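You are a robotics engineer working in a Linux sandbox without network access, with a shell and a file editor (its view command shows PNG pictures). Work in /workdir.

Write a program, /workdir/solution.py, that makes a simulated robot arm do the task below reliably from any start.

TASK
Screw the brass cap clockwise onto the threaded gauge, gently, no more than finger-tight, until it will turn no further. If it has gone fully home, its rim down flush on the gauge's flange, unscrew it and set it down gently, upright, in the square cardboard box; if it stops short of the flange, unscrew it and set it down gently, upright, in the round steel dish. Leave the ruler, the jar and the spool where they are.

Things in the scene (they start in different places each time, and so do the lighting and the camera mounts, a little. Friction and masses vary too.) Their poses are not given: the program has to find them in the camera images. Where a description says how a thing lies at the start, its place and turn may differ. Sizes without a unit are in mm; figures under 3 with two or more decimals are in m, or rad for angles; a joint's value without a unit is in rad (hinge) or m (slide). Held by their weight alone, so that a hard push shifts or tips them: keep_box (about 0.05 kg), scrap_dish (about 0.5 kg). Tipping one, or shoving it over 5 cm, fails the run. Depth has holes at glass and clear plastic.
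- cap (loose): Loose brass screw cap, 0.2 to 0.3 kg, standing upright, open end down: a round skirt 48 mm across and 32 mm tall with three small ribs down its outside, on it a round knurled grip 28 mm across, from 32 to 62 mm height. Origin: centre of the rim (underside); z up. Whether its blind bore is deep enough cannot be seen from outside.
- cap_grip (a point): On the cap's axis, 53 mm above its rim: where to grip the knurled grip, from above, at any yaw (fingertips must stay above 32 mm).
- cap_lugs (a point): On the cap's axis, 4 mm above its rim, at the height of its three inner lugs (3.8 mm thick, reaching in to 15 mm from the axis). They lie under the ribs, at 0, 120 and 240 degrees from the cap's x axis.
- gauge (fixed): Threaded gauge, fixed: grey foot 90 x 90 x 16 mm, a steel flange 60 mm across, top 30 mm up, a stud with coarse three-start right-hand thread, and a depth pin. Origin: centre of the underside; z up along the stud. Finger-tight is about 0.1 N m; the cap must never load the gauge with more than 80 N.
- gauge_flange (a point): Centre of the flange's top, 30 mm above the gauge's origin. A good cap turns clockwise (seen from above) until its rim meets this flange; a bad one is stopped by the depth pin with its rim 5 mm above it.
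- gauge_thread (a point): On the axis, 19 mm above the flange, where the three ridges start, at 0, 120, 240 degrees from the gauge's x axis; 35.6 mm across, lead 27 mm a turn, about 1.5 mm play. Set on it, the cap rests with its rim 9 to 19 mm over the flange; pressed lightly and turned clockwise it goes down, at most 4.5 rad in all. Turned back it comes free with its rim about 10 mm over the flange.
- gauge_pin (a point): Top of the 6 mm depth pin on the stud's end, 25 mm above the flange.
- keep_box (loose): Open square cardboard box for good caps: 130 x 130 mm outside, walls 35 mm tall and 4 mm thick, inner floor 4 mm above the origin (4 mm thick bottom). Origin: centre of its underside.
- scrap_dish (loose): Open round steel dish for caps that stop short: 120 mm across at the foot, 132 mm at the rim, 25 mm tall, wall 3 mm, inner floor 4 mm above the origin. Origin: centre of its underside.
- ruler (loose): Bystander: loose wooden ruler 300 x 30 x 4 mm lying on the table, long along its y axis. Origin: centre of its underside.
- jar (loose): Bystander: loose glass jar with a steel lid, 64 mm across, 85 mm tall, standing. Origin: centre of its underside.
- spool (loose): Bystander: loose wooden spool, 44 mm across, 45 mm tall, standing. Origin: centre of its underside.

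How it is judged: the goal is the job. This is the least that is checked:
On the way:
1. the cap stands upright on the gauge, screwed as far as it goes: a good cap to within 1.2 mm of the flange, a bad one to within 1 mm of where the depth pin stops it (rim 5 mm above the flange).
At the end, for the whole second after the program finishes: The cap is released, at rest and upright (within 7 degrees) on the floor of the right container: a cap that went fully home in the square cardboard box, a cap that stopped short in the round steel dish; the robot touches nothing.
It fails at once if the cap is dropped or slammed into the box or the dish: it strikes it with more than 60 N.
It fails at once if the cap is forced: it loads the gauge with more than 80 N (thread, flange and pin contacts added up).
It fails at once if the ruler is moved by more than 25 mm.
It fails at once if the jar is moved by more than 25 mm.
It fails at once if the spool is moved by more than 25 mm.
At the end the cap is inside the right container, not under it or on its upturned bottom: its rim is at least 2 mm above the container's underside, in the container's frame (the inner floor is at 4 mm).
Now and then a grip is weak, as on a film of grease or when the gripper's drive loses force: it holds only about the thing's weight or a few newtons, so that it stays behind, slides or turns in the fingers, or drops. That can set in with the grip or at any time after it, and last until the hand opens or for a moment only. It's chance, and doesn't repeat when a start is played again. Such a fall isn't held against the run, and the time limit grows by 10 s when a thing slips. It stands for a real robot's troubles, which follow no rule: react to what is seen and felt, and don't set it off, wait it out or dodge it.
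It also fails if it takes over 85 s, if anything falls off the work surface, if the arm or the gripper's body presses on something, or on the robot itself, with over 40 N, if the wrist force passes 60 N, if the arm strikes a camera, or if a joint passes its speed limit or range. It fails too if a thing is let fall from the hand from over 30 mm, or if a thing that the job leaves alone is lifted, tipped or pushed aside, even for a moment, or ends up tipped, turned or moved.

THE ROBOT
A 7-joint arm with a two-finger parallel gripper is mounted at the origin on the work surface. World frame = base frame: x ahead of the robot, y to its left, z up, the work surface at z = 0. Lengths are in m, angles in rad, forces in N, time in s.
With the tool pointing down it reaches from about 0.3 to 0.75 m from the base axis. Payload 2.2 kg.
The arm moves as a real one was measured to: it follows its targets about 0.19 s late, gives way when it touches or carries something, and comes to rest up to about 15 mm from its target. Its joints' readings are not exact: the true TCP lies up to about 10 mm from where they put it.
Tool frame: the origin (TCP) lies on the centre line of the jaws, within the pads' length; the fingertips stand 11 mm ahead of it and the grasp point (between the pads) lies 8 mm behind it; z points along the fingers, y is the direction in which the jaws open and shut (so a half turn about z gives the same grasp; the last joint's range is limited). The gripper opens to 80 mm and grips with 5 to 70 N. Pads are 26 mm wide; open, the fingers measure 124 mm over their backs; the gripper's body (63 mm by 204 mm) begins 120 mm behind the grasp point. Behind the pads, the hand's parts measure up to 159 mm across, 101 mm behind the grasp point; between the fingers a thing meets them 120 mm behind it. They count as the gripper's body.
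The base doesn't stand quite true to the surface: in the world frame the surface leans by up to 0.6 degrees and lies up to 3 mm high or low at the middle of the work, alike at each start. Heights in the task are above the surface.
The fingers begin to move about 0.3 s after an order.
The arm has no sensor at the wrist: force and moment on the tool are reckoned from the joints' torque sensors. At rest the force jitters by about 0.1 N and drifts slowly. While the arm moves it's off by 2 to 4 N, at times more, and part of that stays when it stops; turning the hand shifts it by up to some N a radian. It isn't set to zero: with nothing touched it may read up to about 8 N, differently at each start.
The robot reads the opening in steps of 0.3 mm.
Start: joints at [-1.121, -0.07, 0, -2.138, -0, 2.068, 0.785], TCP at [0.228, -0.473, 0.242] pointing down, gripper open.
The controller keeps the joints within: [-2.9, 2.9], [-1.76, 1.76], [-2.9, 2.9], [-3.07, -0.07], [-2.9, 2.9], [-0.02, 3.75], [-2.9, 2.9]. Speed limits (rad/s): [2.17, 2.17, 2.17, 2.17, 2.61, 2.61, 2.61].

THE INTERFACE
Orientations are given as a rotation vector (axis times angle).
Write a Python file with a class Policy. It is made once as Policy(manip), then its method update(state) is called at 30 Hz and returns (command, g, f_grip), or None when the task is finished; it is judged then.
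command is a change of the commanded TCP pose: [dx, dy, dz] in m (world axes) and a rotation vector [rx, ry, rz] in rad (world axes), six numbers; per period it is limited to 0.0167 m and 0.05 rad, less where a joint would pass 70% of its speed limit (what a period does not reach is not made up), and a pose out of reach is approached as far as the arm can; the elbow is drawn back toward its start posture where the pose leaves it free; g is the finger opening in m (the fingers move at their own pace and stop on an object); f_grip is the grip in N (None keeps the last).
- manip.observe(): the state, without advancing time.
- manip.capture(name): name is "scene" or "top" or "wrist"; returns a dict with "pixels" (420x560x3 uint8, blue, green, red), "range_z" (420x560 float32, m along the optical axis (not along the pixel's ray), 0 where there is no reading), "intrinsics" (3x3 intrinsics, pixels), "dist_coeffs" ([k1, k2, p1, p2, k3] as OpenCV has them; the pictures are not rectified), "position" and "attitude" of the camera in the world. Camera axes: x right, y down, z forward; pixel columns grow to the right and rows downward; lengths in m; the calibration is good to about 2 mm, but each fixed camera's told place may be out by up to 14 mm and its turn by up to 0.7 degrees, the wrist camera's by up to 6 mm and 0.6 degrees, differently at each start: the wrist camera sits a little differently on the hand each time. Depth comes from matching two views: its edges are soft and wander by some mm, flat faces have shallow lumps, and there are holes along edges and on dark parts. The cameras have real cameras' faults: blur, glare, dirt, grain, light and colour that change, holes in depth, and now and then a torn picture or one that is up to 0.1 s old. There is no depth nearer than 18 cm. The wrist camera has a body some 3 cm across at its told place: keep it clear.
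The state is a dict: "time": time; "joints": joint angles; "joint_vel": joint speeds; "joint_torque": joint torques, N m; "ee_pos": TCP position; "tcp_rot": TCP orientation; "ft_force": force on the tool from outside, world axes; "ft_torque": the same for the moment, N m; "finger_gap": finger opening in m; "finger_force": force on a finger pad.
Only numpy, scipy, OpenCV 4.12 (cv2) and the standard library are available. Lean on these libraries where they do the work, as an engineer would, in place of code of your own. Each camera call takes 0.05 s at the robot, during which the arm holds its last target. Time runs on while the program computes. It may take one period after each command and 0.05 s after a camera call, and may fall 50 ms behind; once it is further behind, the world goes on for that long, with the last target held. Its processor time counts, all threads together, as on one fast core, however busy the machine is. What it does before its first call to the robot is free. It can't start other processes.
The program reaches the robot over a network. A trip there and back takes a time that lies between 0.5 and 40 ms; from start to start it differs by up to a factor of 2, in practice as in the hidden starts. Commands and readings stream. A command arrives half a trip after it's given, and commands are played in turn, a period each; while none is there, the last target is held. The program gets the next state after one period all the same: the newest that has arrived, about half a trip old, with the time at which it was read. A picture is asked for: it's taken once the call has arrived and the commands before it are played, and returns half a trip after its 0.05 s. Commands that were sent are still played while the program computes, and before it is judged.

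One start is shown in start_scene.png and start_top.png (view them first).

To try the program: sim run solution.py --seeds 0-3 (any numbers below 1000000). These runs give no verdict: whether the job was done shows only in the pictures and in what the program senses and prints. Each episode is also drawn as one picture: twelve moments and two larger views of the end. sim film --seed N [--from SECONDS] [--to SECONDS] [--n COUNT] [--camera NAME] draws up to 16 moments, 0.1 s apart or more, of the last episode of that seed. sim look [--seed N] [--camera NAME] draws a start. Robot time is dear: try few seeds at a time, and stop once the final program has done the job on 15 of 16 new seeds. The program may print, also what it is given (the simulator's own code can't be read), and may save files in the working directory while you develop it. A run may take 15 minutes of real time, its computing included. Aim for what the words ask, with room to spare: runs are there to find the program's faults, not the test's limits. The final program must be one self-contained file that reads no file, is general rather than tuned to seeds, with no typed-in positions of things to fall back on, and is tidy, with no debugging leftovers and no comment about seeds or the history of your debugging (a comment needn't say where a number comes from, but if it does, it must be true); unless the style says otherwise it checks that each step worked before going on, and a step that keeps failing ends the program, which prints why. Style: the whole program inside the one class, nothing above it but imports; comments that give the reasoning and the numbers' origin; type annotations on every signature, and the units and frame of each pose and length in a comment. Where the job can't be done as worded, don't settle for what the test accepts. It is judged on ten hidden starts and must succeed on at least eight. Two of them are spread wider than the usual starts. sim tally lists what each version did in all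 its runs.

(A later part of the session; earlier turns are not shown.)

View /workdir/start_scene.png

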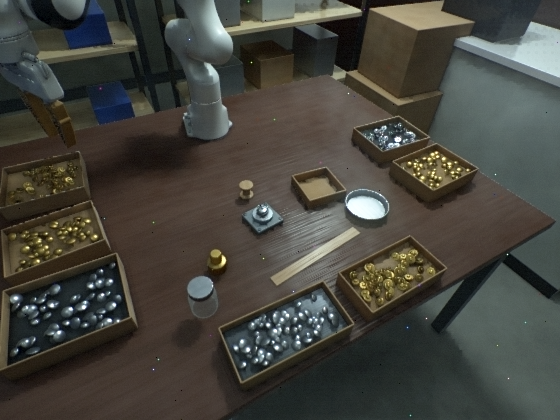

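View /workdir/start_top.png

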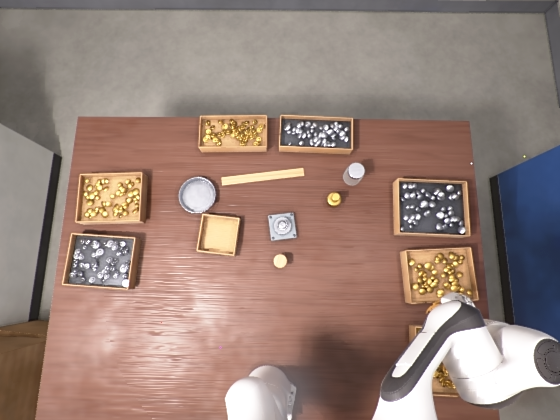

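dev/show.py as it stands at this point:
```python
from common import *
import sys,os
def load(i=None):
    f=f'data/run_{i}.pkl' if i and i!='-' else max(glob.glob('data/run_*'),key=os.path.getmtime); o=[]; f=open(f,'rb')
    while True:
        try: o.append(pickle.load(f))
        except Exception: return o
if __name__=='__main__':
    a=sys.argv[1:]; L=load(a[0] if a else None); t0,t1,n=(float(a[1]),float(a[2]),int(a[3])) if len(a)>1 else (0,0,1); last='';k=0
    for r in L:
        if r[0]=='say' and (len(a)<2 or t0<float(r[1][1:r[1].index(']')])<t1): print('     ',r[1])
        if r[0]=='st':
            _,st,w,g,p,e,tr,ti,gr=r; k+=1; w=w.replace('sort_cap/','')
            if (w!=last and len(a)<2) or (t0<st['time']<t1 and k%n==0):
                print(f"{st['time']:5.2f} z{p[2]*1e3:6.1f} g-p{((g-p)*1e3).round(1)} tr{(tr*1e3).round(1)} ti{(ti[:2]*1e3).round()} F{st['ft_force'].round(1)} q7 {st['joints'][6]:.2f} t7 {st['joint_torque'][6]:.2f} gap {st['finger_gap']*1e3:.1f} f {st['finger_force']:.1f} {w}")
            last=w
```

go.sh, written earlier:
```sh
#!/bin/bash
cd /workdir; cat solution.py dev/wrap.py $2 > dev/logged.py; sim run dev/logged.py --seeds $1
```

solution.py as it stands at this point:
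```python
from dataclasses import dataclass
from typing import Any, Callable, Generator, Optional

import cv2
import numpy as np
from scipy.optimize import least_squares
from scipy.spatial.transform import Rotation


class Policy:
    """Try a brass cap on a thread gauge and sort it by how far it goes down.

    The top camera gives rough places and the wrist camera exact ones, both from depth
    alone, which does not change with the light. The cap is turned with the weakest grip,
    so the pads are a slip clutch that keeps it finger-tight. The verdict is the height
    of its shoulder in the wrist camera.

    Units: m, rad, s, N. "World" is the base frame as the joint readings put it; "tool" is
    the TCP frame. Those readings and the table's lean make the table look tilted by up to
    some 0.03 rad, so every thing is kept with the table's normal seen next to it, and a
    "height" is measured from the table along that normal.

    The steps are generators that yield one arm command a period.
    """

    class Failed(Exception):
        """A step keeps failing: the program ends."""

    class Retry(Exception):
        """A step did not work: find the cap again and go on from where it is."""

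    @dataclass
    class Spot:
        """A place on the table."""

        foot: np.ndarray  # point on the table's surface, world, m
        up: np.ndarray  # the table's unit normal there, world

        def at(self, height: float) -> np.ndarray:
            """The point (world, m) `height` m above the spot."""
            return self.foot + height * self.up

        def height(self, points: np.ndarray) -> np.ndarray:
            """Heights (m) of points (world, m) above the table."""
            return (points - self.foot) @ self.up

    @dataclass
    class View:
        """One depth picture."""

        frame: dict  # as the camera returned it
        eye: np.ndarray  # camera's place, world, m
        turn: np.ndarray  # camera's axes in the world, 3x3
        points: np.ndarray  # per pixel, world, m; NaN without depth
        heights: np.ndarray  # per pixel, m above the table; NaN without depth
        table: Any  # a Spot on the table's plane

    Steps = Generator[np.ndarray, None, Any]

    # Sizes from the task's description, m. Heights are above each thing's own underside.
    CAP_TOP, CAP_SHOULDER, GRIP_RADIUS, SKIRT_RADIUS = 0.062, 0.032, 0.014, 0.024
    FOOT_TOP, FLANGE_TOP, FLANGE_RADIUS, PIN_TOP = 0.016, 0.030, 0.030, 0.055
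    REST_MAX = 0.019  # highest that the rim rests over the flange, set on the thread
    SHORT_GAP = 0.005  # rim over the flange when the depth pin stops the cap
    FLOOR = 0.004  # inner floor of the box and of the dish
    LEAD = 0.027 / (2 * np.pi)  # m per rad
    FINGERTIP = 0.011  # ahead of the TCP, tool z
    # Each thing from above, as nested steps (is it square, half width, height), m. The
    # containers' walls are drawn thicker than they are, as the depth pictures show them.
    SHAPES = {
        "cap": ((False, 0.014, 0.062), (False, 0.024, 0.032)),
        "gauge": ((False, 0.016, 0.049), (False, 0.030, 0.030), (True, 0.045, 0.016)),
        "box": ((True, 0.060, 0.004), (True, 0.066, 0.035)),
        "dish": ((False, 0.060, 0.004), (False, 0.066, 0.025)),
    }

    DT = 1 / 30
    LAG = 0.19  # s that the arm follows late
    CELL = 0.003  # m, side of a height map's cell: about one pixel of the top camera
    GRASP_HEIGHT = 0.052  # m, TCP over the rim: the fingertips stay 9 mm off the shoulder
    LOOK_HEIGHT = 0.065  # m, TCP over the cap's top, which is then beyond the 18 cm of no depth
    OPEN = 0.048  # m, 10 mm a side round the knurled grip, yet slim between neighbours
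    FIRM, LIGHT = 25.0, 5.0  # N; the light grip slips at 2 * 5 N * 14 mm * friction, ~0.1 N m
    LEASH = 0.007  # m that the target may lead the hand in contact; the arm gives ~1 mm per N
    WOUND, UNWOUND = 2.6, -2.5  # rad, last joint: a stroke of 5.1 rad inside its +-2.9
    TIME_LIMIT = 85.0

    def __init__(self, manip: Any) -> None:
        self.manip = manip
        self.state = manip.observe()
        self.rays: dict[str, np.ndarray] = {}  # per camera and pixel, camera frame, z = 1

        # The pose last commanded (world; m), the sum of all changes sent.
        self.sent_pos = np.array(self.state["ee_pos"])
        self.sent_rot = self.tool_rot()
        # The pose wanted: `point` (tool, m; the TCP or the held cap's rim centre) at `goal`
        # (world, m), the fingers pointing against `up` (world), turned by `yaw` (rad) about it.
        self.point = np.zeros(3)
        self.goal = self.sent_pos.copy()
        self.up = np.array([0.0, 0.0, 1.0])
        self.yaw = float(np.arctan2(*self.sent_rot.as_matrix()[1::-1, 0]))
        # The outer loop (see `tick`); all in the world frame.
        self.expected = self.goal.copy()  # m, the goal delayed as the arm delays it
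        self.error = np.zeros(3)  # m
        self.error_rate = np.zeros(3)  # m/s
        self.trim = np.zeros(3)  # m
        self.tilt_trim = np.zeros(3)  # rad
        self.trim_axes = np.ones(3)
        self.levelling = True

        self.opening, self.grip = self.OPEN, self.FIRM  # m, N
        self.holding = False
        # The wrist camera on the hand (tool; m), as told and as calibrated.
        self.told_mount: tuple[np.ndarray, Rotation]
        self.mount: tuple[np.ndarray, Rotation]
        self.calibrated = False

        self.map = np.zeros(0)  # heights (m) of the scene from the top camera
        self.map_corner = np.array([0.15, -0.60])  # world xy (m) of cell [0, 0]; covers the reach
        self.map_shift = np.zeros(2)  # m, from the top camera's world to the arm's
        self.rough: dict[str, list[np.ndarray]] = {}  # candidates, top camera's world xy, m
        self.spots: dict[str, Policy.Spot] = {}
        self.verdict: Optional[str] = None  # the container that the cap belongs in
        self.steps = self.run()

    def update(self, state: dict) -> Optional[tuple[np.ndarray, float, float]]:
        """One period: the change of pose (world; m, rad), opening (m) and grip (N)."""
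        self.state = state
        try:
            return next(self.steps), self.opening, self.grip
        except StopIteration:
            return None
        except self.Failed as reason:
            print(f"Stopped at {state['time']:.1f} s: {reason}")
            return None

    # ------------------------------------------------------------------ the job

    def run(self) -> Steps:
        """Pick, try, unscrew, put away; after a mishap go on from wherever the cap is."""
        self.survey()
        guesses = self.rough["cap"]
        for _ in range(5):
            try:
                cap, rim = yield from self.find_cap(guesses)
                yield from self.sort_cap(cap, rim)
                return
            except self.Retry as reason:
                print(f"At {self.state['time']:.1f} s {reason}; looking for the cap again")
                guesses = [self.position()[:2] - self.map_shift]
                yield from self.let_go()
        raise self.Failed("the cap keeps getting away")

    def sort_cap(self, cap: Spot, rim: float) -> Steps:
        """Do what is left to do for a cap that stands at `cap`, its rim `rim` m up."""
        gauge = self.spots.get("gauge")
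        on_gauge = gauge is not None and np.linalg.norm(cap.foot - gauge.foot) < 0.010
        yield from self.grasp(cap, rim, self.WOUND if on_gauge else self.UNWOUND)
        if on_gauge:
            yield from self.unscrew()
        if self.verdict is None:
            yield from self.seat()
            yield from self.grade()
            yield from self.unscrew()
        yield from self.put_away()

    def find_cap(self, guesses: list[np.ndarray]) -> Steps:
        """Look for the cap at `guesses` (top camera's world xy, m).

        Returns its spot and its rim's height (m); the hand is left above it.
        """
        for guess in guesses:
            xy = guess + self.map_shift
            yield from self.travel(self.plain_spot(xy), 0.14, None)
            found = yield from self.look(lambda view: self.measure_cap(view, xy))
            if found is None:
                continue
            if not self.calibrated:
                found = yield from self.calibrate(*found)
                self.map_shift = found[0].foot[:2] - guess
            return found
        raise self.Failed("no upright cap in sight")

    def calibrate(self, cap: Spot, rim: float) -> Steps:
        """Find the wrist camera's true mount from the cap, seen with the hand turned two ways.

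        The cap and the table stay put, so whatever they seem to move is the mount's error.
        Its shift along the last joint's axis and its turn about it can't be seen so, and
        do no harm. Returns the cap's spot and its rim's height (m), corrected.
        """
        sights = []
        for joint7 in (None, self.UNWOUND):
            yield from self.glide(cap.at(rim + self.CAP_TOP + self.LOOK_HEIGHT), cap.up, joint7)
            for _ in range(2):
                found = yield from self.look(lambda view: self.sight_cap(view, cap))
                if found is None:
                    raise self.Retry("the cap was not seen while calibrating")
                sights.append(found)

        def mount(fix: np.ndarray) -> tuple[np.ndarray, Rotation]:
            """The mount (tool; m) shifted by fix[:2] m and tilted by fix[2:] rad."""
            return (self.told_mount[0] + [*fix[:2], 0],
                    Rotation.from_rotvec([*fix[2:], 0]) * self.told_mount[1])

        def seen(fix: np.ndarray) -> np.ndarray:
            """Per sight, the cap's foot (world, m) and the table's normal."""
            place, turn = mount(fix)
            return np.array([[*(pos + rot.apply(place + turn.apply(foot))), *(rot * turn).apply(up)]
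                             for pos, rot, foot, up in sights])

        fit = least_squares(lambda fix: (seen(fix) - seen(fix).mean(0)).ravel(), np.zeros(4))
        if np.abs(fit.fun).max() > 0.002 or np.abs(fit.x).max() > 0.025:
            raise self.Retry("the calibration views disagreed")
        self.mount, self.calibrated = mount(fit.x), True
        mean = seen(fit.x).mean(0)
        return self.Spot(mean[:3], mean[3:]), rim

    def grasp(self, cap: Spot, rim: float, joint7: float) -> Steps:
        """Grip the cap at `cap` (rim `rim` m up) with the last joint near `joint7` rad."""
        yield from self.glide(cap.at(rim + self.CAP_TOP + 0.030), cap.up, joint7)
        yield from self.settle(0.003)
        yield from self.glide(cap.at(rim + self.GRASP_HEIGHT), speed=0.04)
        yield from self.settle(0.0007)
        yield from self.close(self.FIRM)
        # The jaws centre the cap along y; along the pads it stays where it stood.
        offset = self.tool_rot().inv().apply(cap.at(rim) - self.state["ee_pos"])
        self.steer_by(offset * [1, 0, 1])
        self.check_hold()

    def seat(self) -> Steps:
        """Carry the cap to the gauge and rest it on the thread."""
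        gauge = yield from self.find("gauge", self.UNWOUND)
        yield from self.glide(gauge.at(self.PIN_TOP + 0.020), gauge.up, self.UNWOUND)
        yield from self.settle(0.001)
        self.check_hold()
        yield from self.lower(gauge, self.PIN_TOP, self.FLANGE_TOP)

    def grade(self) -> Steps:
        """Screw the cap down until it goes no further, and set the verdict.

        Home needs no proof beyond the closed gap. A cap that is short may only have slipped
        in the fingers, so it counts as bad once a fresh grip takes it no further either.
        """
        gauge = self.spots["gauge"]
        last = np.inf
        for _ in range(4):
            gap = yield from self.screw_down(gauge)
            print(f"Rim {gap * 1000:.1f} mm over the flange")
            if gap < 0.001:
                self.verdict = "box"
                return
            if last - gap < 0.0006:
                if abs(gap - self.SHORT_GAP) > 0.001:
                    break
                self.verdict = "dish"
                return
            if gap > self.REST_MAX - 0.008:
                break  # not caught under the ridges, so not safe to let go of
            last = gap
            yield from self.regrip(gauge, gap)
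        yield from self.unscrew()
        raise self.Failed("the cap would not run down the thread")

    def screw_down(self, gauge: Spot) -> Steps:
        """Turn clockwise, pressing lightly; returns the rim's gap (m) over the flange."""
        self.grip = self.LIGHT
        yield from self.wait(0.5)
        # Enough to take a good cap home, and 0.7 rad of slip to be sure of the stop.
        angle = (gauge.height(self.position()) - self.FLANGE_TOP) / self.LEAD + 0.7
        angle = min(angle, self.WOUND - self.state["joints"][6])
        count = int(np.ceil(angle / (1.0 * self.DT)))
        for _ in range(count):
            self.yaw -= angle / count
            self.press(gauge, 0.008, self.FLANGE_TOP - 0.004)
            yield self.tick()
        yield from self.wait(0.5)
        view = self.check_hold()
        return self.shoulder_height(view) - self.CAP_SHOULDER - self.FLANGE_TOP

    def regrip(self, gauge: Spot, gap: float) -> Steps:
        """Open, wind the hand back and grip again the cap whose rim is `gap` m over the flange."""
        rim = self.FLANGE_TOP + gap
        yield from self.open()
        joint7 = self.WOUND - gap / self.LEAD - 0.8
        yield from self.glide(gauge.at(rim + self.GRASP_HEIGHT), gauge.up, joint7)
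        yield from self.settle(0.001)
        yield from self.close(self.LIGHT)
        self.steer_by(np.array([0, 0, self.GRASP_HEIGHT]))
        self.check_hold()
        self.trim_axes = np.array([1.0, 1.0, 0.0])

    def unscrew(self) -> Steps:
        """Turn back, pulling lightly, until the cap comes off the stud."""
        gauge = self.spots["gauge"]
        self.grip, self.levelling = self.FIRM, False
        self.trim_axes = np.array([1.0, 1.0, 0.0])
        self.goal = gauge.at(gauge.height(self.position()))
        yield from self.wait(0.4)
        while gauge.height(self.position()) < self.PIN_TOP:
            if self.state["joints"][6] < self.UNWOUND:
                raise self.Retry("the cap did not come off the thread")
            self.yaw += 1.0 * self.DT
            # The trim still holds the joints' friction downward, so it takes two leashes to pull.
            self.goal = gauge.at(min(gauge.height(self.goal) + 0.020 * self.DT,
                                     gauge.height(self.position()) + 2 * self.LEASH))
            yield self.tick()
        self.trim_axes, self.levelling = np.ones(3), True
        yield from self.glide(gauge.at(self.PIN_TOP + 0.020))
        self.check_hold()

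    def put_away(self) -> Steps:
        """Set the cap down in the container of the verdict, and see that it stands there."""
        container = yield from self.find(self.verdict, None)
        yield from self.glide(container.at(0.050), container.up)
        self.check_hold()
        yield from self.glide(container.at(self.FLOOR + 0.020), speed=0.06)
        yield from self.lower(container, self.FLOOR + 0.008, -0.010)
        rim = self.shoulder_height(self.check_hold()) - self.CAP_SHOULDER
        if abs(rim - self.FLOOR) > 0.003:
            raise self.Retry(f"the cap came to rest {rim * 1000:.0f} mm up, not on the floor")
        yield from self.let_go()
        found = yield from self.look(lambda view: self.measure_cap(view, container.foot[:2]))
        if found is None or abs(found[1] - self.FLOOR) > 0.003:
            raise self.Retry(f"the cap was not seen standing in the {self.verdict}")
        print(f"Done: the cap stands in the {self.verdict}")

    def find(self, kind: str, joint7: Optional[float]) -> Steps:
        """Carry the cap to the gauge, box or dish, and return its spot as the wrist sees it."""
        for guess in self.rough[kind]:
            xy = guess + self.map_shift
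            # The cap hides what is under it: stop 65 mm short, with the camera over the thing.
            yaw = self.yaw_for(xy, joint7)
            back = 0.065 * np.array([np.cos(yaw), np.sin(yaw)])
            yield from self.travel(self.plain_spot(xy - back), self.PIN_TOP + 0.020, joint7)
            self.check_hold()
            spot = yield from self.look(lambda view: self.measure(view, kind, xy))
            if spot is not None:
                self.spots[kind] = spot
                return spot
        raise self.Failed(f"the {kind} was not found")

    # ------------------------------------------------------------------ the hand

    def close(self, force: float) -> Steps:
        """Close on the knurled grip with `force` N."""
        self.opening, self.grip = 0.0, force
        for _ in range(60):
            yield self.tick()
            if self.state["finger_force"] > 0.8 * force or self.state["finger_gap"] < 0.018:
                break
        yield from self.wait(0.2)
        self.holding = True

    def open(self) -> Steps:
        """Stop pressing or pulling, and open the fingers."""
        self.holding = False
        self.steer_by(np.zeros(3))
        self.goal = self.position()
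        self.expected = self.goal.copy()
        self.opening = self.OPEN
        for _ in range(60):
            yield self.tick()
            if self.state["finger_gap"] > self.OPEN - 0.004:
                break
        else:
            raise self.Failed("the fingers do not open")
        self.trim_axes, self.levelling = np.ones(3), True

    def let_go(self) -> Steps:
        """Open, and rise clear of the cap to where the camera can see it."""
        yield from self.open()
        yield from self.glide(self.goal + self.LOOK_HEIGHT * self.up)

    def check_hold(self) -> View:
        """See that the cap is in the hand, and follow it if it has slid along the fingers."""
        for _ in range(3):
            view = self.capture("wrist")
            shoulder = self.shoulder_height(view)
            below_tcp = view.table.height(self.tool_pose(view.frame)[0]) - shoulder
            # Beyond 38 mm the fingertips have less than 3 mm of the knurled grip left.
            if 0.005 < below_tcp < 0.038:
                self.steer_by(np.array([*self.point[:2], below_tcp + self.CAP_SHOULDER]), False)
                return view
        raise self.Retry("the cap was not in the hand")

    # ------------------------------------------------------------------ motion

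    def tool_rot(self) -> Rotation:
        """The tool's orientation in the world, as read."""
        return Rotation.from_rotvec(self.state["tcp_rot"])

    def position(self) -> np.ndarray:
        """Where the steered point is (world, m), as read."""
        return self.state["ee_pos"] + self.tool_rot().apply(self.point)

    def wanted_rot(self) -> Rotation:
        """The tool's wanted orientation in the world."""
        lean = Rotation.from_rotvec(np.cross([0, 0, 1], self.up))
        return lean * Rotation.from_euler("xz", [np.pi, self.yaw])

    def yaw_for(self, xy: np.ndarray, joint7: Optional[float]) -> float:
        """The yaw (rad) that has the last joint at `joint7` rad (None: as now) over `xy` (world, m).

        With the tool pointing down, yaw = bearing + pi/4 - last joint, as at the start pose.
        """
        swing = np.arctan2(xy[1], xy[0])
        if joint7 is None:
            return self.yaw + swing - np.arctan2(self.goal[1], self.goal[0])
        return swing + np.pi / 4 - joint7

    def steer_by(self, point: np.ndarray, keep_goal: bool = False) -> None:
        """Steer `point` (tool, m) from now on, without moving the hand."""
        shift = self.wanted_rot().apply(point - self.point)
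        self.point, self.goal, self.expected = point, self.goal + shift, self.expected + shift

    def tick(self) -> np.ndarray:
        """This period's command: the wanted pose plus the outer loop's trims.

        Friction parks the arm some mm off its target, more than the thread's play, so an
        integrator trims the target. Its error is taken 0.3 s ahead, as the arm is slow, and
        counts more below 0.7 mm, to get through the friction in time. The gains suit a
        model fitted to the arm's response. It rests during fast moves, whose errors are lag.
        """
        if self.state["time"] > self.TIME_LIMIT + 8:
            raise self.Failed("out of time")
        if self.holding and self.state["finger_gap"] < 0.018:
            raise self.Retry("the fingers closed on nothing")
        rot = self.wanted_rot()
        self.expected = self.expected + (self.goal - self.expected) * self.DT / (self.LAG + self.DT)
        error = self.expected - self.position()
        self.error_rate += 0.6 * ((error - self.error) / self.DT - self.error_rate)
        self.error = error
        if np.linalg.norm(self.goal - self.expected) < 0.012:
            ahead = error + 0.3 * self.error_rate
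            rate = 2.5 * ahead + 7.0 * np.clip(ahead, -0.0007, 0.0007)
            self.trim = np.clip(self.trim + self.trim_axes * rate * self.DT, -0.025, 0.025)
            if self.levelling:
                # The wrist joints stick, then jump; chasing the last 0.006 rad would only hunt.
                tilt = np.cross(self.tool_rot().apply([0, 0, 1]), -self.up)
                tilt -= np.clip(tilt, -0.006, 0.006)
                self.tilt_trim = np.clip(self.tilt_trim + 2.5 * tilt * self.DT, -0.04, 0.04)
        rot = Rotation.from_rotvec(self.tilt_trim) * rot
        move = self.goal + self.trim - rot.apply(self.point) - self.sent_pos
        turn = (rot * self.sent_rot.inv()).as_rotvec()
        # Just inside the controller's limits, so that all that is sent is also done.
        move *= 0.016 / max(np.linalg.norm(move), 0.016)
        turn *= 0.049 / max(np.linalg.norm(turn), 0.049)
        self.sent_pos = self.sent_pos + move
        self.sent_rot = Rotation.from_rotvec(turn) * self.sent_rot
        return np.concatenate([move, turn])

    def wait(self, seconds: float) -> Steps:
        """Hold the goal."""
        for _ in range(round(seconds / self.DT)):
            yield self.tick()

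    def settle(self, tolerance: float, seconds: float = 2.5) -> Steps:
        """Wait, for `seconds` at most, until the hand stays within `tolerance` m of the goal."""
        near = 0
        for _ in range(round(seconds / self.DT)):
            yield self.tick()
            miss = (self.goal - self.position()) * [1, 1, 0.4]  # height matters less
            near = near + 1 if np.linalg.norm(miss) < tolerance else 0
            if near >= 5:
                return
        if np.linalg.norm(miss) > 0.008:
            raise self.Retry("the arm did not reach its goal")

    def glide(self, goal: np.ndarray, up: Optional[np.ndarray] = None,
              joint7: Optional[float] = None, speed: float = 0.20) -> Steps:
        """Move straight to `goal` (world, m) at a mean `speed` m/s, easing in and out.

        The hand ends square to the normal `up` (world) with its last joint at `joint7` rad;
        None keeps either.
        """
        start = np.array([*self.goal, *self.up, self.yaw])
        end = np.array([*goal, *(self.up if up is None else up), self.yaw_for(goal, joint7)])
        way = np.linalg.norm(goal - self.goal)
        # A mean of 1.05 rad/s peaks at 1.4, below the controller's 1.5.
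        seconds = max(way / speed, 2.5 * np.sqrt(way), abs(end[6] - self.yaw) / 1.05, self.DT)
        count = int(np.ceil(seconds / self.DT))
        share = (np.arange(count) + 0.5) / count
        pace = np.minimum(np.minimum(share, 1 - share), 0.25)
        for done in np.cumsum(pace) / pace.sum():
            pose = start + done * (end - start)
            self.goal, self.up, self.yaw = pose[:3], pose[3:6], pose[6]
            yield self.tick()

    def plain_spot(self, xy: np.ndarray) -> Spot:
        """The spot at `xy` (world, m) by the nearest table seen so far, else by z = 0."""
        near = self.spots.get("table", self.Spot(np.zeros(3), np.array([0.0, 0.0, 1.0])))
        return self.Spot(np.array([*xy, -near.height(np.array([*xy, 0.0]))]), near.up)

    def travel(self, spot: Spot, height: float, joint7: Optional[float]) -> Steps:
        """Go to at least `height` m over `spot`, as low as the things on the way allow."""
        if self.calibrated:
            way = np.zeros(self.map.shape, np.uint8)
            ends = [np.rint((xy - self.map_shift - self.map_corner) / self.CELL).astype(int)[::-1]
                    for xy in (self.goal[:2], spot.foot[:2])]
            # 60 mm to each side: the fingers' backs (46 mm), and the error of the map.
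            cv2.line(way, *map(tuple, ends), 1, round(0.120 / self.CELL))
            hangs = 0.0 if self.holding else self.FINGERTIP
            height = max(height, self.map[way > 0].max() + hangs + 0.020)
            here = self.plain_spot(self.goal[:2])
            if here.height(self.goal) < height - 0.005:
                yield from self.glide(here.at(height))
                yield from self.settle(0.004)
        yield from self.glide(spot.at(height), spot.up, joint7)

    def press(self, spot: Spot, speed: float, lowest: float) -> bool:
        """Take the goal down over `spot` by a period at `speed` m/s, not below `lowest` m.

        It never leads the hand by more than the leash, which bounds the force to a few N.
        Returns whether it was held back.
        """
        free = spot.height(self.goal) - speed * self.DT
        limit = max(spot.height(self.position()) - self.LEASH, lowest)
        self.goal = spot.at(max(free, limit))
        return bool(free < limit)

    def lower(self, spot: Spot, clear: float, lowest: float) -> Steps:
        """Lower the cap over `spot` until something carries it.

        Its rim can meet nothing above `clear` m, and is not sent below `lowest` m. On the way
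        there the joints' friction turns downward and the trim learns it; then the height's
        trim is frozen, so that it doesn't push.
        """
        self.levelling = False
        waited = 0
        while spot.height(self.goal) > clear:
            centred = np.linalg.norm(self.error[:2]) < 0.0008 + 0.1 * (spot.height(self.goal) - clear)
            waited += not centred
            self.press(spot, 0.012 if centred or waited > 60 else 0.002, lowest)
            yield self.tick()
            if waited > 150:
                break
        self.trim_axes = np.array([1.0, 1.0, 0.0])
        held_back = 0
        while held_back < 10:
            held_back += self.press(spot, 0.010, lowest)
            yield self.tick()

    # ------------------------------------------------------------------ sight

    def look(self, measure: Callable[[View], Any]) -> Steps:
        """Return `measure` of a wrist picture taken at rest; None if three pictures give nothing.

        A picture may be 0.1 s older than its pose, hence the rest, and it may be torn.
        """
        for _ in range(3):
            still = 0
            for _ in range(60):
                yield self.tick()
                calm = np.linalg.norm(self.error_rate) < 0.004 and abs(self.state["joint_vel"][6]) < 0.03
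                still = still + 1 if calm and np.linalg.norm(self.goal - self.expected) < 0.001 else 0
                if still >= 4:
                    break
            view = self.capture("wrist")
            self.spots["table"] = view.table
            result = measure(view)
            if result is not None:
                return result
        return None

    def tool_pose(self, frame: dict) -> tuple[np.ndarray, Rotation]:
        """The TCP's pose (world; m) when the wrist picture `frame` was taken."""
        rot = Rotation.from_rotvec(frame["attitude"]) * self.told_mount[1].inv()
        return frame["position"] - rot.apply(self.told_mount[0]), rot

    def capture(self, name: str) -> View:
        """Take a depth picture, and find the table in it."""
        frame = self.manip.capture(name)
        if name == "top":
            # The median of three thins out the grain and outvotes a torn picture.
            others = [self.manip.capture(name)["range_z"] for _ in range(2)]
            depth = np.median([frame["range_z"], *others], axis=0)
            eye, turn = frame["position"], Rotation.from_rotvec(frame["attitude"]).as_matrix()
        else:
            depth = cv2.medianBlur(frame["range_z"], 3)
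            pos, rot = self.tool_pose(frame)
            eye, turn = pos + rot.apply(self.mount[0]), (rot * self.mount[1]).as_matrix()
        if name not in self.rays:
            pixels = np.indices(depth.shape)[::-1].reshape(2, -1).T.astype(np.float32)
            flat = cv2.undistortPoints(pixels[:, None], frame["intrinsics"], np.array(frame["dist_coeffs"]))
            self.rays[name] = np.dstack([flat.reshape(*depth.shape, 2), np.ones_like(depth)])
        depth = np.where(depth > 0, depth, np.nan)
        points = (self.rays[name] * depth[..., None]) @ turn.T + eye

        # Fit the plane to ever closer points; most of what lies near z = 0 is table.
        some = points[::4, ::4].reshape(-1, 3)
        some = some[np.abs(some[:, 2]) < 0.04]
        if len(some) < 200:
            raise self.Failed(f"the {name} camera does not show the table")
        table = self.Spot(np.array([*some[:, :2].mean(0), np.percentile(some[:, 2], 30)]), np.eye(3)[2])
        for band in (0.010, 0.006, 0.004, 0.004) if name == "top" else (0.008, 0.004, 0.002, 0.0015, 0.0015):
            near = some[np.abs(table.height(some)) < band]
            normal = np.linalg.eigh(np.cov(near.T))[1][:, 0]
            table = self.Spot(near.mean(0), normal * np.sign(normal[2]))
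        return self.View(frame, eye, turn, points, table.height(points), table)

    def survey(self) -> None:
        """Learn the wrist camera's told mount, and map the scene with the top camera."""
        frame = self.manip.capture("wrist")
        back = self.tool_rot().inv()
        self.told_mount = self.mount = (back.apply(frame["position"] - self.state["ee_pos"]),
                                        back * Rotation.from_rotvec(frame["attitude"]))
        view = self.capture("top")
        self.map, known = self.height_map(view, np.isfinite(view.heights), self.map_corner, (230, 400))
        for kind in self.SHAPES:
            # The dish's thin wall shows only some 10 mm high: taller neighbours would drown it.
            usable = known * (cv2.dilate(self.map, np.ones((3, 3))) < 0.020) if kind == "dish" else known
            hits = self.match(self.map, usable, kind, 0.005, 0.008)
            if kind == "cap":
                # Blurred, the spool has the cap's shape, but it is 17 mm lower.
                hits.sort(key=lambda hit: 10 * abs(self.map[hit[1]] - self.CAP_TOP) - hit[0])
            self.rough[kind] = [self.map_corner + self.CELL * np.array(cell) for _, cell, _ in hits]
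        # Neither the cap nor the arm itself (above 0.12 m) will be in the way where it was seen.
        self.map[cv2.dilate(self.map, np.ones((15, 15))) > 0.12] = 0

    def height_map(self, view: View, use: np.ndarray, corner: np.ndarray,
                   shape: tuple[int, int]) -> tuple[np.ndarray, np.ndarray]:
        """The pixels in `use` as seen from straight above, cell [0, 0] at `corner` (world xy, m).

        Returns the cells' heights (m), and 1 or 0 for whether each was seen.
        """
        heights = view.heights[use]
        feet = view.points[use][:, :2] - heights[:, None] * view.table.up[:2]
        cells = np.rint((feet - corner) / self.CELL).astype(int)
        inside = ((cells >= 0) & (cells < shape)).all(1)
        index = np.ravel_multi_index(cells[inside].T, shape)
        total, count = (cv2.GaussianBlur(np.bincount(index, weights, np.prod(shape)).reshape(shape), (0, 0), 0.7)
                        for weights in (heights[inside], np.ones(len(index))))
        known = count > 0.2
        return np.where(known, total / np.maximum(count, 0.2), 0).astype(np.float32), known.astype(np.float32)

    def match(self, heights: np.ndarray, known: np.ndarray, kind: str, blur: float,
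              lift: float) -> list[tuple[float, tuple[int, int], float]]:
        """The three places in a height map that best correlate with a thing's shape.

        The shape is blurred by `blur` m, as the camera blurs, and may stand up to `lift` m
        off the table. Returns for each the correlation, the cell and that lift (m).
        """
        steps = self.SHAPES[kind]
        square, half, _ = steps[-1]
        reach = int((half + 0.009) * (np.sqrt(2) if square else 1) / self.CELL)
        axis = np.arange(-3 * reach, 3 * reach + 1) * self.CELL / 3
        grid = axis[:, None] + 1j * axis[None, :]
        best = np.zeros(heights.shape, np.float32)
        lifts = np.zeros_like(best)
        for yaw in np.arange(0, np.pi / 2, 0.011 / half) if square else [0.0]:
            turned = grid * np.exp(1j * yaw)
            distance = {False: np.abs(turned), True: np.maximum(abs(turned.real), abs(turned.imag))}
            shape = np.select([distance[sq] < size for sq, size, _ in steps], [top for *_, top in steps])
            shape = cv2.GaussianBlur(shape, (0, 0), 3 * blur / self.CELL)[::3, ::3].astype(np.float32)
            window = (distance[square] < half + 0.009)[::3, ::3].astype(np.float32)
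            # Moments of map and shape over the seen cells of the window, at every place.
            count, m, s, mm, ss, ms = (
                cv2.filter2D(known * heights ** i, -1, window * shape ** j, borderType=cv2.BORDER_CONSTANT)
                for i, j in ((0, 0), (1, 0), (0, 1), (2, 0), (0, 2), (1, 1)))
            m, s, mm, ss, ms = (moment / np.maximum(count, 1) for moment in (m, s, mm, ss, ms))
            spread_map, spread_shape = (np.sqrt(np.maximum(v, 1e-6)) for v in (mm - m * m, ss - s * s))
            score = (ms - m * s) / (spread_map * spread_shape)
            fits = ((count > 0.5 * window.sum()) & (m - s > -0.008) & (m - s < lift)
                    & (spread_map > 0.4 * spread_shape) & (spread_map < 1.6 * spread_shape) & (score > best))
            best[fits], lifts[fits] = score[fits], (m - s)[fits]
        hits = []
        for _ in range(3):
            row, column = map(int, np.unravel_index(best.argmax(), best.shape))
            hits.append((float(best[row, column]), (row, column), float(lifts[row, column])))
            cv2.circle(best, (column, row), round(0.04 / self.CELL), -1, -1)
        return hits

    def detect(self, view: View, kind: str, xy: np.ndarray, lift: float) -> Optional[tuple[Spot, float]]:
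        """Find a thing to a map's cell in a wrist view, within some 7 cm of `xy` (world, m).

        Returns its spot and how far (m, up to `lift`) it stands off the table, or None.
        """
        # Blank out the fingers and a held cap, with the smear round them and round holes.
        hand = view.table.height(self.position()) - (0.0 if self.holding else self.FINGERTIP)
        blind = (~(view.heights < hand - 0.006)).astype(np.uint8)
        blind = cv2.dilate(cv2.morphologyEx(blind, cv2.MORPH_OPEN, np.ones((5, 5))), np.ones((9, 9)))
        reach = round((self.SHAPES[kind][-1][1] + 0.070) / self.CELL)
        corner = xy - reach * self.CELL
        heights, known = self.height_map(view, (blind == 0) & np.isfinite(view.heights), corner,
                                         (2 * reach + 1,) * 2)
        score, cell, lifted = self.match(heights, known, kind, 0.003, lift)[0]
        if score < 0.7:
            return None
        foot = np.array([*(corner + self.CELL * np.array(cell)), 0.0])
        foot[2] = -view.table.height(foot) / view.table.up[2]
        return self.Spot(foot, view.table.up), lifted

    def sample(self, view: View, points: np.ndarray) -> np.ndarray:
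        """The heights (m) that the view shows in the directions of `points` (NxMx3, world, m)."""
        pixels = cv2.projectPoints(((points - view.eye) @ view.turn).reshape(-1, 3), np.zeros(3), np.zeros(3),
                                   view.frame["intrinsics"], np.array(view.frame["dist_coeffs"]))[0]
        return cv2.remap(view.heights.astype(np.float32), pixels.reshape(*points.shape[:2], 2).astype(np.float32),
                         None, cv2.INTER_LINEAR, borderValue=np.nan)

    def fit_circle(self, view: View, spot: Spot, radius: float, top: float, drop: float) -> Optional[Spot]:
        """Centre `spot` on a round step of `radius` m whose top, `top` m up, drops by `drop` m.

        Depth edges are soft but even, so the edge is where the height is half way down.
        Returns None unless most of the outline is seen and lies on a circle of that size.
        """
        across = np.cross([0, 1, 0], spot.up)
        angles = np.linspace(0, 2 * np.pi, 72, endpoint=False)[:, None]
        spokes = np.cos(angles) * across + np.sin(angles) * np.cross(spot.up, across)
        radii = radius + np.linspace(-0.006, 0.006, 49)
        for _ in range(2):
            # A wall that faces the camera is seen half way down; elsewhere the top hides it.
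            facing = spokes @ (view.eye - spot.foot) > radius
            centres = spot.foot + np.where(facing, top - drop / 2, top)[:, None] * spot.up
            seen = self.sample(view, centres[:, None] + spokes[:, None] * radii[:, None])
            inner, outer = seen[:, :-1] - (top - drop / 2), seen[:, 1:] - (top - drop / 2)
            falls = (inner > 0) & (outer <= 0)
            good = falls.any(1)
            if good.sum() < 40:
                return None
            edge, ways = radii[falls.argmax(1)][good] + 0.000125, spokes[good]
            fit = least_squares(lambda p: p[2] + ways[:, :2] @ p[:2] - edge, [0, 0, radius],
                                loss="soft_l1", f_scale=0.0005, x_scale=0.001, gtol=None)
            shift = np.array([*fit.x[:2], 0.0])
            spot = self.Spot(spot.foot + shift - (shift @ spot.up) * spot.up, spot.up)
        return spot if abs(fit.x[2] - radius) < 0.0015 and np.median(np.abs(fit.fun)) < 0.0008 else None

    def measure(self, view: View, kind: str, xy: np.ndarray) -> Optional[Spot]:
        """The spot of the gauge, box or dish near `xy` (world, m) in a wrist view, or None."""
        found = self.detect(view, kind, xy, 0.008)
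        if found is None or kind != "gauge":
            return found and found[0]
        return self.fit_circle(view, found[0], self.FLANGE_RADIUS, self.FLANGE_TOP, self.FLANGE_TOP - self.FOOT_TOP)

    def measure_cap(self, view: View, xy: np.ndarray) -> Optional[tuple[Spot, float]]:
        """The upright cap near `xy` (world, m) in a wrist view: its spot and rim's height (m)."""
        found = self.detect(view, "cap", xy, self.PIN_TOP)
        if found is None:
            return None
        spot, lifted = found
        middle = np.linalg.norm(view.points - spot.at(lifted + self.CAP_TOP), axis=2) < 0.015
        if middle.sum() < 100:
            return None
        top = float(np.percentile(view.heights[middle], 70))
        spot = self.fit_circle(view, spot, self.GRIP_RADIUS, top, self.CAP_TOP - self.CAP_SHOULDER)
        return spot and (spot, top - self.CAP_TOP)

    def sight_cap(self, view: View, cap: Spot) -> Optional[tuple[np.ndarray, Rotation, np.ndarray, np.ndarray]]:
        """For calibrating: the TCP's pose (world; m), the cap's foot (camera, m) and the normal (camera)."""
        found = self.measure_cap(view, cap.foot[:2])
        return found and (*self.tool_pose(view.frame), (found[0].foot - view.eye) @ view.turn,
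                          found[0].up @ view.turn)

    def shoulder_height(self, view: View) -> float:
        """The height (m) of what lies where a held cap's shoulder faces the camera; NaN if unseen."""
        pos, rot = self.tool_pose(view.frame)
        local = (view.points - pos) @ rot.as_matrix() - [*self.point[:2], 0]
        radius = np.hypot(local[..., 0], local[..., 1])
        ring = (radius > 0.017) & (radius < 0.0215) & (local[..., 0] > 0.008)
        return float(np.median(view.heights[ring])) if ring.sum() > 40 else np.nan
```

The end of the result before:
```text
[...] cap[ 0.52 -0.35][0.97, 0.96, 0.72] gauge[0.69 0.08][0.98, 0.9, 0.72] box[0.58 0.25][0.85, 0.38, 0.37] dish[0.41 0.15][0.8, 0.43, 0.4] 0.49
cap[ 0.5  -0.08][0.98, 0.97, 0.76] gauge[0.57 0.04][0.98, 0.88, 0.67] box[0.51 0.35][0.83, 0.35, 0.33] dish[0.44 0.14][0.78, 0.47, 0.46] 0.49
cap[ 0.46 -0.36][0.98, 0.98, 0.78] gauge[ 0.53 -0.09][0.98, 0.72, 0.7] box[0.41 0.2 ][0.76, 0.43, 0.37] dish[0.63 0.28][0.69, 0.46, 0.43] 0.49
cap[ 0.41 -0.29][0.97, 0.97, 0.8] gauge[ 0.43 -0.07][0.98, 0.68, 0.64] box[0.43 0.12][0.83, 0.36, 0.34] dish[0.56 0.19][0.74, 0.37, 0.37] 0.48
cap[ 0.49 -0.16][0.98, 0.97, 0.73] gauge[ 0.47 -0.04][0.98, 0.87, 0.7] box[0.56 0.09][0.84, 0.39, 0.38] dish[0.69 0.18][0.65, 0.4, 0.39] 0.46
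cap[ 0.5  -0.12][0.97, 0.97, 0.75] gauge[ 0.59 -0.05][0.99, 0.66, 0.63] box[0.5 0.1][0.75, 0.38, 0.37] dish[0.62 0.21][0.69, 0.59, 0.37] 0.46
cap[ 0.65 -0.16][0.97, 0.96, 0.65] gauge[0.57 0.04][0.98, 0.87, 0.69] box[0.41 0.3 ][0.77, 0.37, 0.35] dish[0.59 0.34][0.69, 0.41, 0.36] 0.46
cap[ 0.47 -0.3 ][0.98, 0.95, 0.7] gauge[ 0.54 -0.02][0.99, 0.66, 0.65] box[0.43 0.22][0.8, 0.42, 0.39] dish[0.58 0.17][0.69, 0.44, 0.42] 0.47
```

```bash
cd /workdir; python3 - <<'E'
s=open('solution.py').read()
s=s.replace("""                self.map_shift = found[0].foot[:2] - guess
""","""                self.map_shift = found[0].foot[:2] - guess
                # Once picked up, the cap is no obstacle.
                cv2.circle(self.map, self.map_pixel(found[0].foot), round(0.033 / self.CELL), 0, -1)
""")
s=s.replace("""            ends = [np.rint((xy - self.map_shift - self.map_corner) / self.CELL).astype(int)[::-1]
                    for xy in (self.goal[:2], spot.foot[:2])]
""","")
s=s.replace("cv2.line(way, *map(tuple, ends), 1,","cv2.line(way, self.map_pixel(self.goal), self.map_pixel(spot.foot), 1,")
s=s.replace('''    def travel(self''','''    def map_pixel(self, point: np.ndarray) -> tuple[int, int]:
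        """Column and row of `point` (world, m) in the scene's map."""
        row, column = (point[:2] - self.map_shift - self.map_corner) / self.CELL
        return round(column), round(row)

    def travel(self''')
s=s.replace("# Neither the cap nor the arm itself (above 0.12 m) will be in the way where it was seen.","# What is above 0.12 m is the arm itself, and no obstacle.")
s=s.replace(", keep_goal: bool = False","").replace("self.CAP_SHOULDER]), False)","self.CAP_SHOULDER]))")
open('solution.py','w').write(s)
E
dev/go.sh 1; python3 dev/show.py
```

```text
seed 1: ran (56.06 s, 0.54 s of it while the program computed)
  peaks (forces smoothed over 0.04 s; joint_speed as a share of its limit): {'wrist_N': 5.58, 'joint_speed': 0.55}
  printed:
    id 6885461541
    Rim -0.4 mm over the flange
    Done: the cap stands in the box
seed 1 drawn, picture: /workdir/pics/film_18_1.png
1 run
      [0.0] match cap [0.9833 0.9435 0.7003] 0.0041
      [0.0] match gauge [0.9776 0.8675 0.6994] 0.0014
      [0.0] match box [0.7601 0.3365 0.3238] -0.0003
      [0.0] match dish [0.7242 0.3886 0.3818] -0.0008
 0.00 z 242.5 g-p[ 0.2  0.2 -0.1] tr[ 0.1  0.1 -0. ] ti[1. 0.] F[-0.2 -4.4 -1.3] q7 0.78 t7 -0.07 gap 80.6 f 0.0 find_cap/travel/glide
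 3.01 z 141.9 g-p[12.7 -5.4 -1.9] tr[ 4.4  4.9 -2.3] ti[-14.  -5.] F[ 1.4  0.9 -0.7] q7 0.81 t7 0.48 gap 48.2 f 0.0 find_cap/look
      [5.0] match cap [0.9863 0.8889 0.    ] 0.0035
      [5.0] circle [ 0.5321 -0.1792  0.0042] [-0.0064  0.0131  0.9999] 0.062
 5.01 z 139.2 g-p[-0.5 -1.1  0.6] tr[ 3.3 -2.5  3.8] ti[ 0. -4.] F[ 2.   0.3 -1.6] q7 0.81 t7 0.25 gap 48.2 f 0.0 find_cap/calibrate/calibrate/glide
 5.48 z 139.6 g-p[10.1 -7.1 -8.4] tr[12.2 -9.3 -4.5] ti[-8. -7.] F[ 1.5  1.5 -0.1] q7 0.81 t7 0.02 gap 48.2 f 0.0 find_cap/calibrate/calibrate/look
      [7.5] match cap [0.9835 0.9226 0.    ] 0.0044
      [7.5] circle [ 0.5322 -0.1793  0.0039] [-0.0061  0.0129  0.9999] 0.0622
      [9.6] match cap [0.9832 0.9255 0.    ] 0.0045
      [9.6] circle [ 0.5322 -0.1793  0.0039] [-0.0061  0.0129  0.9999] 0.0621
 9.55 z 131.1 g-p[1.3 1.7 0.1] tr[0.3 0.2 0.4] ti[ 7. -4.] F[3.  0.8 0.2] q7 0.81 t7 0.25 gap 48.2 f 0.0 find_cap/calibrate/calibrate/glide
12.75 z 130.5 g-p[-0.8 -2.2  0.7] tr[ 4.5 -7.7  2.2] ti[-7.  0.] F[-11.1   2.5   0.4] q7 -2.39 t7 0.01 gap 48.2 f 0.0 find_cap/calibrate/calibrate/look
      [14.8] match cap [0.9845 0.8997 0.    ] 0.0041
      [14.8] circle [ 0.5356 -0.189   0.0041] [-0.0127  0.0214  0.9997] 0.0622
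      [16.8] match cap [0.983  0.8857 0.    ] 0.0042
      [16.8] circle [ 0.5356 -0.1893  0.0042] [-0.0126  0.0213  0.9997] 0.0621
      [16.8] mount [0.0016 0.0034 0.    ] [-0.0033  0.0042  0.    ] [ 0.5336 -0.1843  0.0037]
16.82 z 131.3 g-p[-0.6 -1.4 -0.5] tr[-5.7 -1.2  4.7] ti[10. -4.] F[-11.7   0.9  -0.1] q7 -2.46 t7 0.08 gap 48.2 f 0.0 grasp/glide
17.39 z 112.9 g-p[  5.5  -5.7 -17.3] tr[-0.   1.4 -1.7] ti[  4. -11.] F[-8.8  1.4 -0.6] q7 -2.46 t7 0.19 gap 48.2 f 0.0 grasp/settle
17.96 z 100.2 g-p[-1.8 -0.2 -4.6] tr[0.8 2.  2.8] ti[7. 0.] F[-9.8  2.8 -0.7] q7 -2.46 t7 0.07 gap 48.2 f 0.0 grasp/glide
18.96 z  59.2 g-p[ 1.3  0.1 -3.5] tr[ 5.9 -1.4  0.1] ti[ 3. -7.] F[-8.  -0.7 -0.5] q7 -2.46 t7 0.05 gap 48.2 f 0.0 grasp/settle
20.62 z  56.0 g-p[-0.1  0.2 -0.4] tr[ 8.4 -0.9 -1.3] ti[ 6. -5.] F[-9.  -1.3 -1.9] q7 -2.46 t7 0.27 gap 48.2 f 0.0 grasp/close
21.23 z  55.4 g-p[0.1 0.2 0.2] tr[ 8.4 -1.2  0.2] ti[ 6. -6.] F[-8.6 -1.9 -1.3] q7 -2.46 t7 0.26 gap 25.1 f 25.0 grasp/close/wait
      [21.4] hold [-0.0003  0.      0.0518] 0.0324
21.43 z   3.6 g-p[0.4 0.5 0.7] tr[ 8.8 -0.7  0.8] ti[ 6. -6.] F[-8.5 -1.9 -1.2] q7 -2.46 t7 0.25 gap 25.1 f 25.0 seat/find/travel/glide
22.19 z  52.9 g-p[-9.7  3.5 26.2] tr[9.4 0.5 5.7] ti[13.  4.] F[-9.7  1.5 -4.5] q7 -2.46 t7 0.08 gap 25.1 f 25.0 seat/find/travel/settle
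23.09 z  75.6 g-p[-2.5  1.4  3.5] tr[ 1.   2.7 10.8] ti[7. 1.] F[-10.    4.3  -2.8] q7 -2.46 t7 -0.33 gap 25.1 f 25.0 seat/find/travel/glide
      [24.3] hold [-0.0003  0.      0.0525] 0.1102
24.32 z  83.0 g-p[25.3 -3.2 -5.7] tr[4.1 6.9 8. ] ti[-32.  14.] F[-9.1  0.2 -3.6] q7 -2.46 t7 0.48 gap 25.1 f 25.0 seat/find/look
      [26.4] match gauge [0.9798 0.2079 0.1997] 0.0008
      [26.4] circle [ 0.6557 -0.0369  0.004 ] [-0.0151  0.0161  0.9998] 0.03
26.40 z  76.9 g-p[-1.3  2.2  0.4] tr[-0.2 -0.9  9. ] ti[8. 2.] F[-8.3  0.1 -5. ] q7 -2.46 t7 0.13 gap 25.1 f 25.0 seat/glide
27.10 z  75.6 g-p[-21.8   3.5   3.3] tr[-5.6 -6.6  9.9] ti[ 25. -17.] F[-7.2 -1.2 -3.8] q7 -2.46 t7 0.11 gap 25.1 f 25.0 seat/settle
      [28.9] hold [-0.0003  0.      0.0523] 0.1061
28.93 z  78.4 g-p[0.4 0.1 0.4] tr[ 2.7  4.1 11.5] ti[ 3. -3.] F[-7.3 -0.3 -5.8] q7 -2.47 t7 -0.20 gap 25.1 f 25.0 seat/lower
33.03 z  51.2 g-p[-2.  -0.1 -7. ] tr[-6.5  1.2  1.8] ti[ 1. 13.] F[-10.1  -0.2   4.5] q7 -2.47 t7 -0.21 gap 25.1 f 25.0 grade/screw_down/wait
33.53 z  49.2 g-p[ 0.5  0.3 -5.3] tr[-5.1  3.5  1.8] ti[ 1. 15.] F[-9.5 -0.3  2.1] q7 -2.47 t7 -0.14 gap 26.5 f 5.0 grade/screw_down
37.80 z  32.3 g-p[-0.3  0.1 -2.4] tr[10.2  3.1  1.8] ti[-10.   5.] F[ 1.2 -1.4  0. ] q7 1.40 t7 0.39 gap 26.5 f 5.0 grade/screw_down/wait
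      [38.3] hold [-0.0003  0.      0.0505] 0.0616
38.30 z  33.6 g-p[-0.4 -0.7  0. ] tr[ 8.1 -0.6  1.8] ti[-12.   5.] F[ 1.5 -2.2  1.1] q7 1.62 t7 0.54 gap 26.5 f 5.0 unscrew/wait
38.77 z  33.5 g-p[-0.9 -1.3  0.8] tr[ 4.9 -4.1  1.8] ti[-28.   6.] F[ 1.1 -2.   2.2] q7 1.62 t7 0.58 gap 24.1 f 25.0 unscrew
42.24 z  59.2 g-p[-0.5 -0.5 13.8] tr[-8.3 -8.4  2.8] ti[-35.  23.] F[-9.4  4.4 -4.5] q7 -1.43 t7 0.27 gap 24.1 f 25.0 unscrew/glide
      [42.4] hold [-0.0003  0.      0.0501] 0.0922
42.44 z  63.9 g-p[ 0.9  2.  15.4] tr[-6.  -6.   9.7] ti[-34.  20.] F[-8.5  4.4 -4.6] q7 -1.59 t7 0.21 gap 24.1 f 25.0 put_away/find/travel/glide
      [43.7] hold [-0.0003  0.      0.0501] 0.0979
43.71 z  69.7 g-p[-16.1   9.    4.5] tr[-4.3 -1.3  6. ] ti[ 20. -25.] F[-8.1  2.3 -4.6] q7 -1.64 t7 -0.05 gap 24.1 f 25.0 put_away/find/look
      [45.8] match box [0.7266 0.521  0.4984] 0.0019
45.77 z  74.1 g-p[ 1.3 -1.9 -0.1] tr[6.8 4.  8.8] ti[ 2. -4.] F[-8.2  1.2 -4.4] q7 -1.68 t7 0.47 gap 24.1 f 25.0 put_away/glide
      [46.5] hold [-0.0003  0.      0.05  ] 0.0806
47.05 z  41.6 g-p[-5.2 -0.2 -7.1] tr[ 2.2  4.3 -5.9] ti[-1.  9.] F[-8.5  2.  -2.6] q7 -1.69 t7 -0.04 gap 24.1 f 25.0 put_away/lower
      [52.0] hold [-0.0003  0.      0.0498] 0.0364
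52.05 z  57.6 g-p[0. 0. 0.] tr[ 3.  -0.6  2.8] ti[-12.   6.] F[-10.8   2.9   3.7] q7 -1.69 t7 -0.00 gap 24.1 f 25.0 put_away/let_go/open
52.68 z  57.7 g-p[-0.2  0.4  0.3] tr[3.  0.6 2.9] ti[-12.   6.] F[-9.1  2.2  0. ] q7 -1.69 t7 -0.01 gap 44.7 f 0.0 put_away/let_go/glide
53.35 z 103.7 g-p[-5.8 -2.7 18.9] tr[2.1 1.8 7.4] ti[-12.  19.] F[-8.9  2.9 -0.1] q7 -1.69 t7 0.10 gap 48.2 f 0.0 put_away/look
      [54.7] match cap [0.9837 0.055  0.0411] 0.0087
      [54.7] circle [0.4228 0.1199 0.004 ] [-0.0168  0.0061  0.9998] 0.066
54.68 z 123.0 g-p[-0.8 -0.3 -0.4] tr[-1.8 -0.2 -0.5] ti[-8.  5.] F[-10.1   2.2  -2.4] q7 -1.69 t7 0.24 gap 48.2 f 0.0
```

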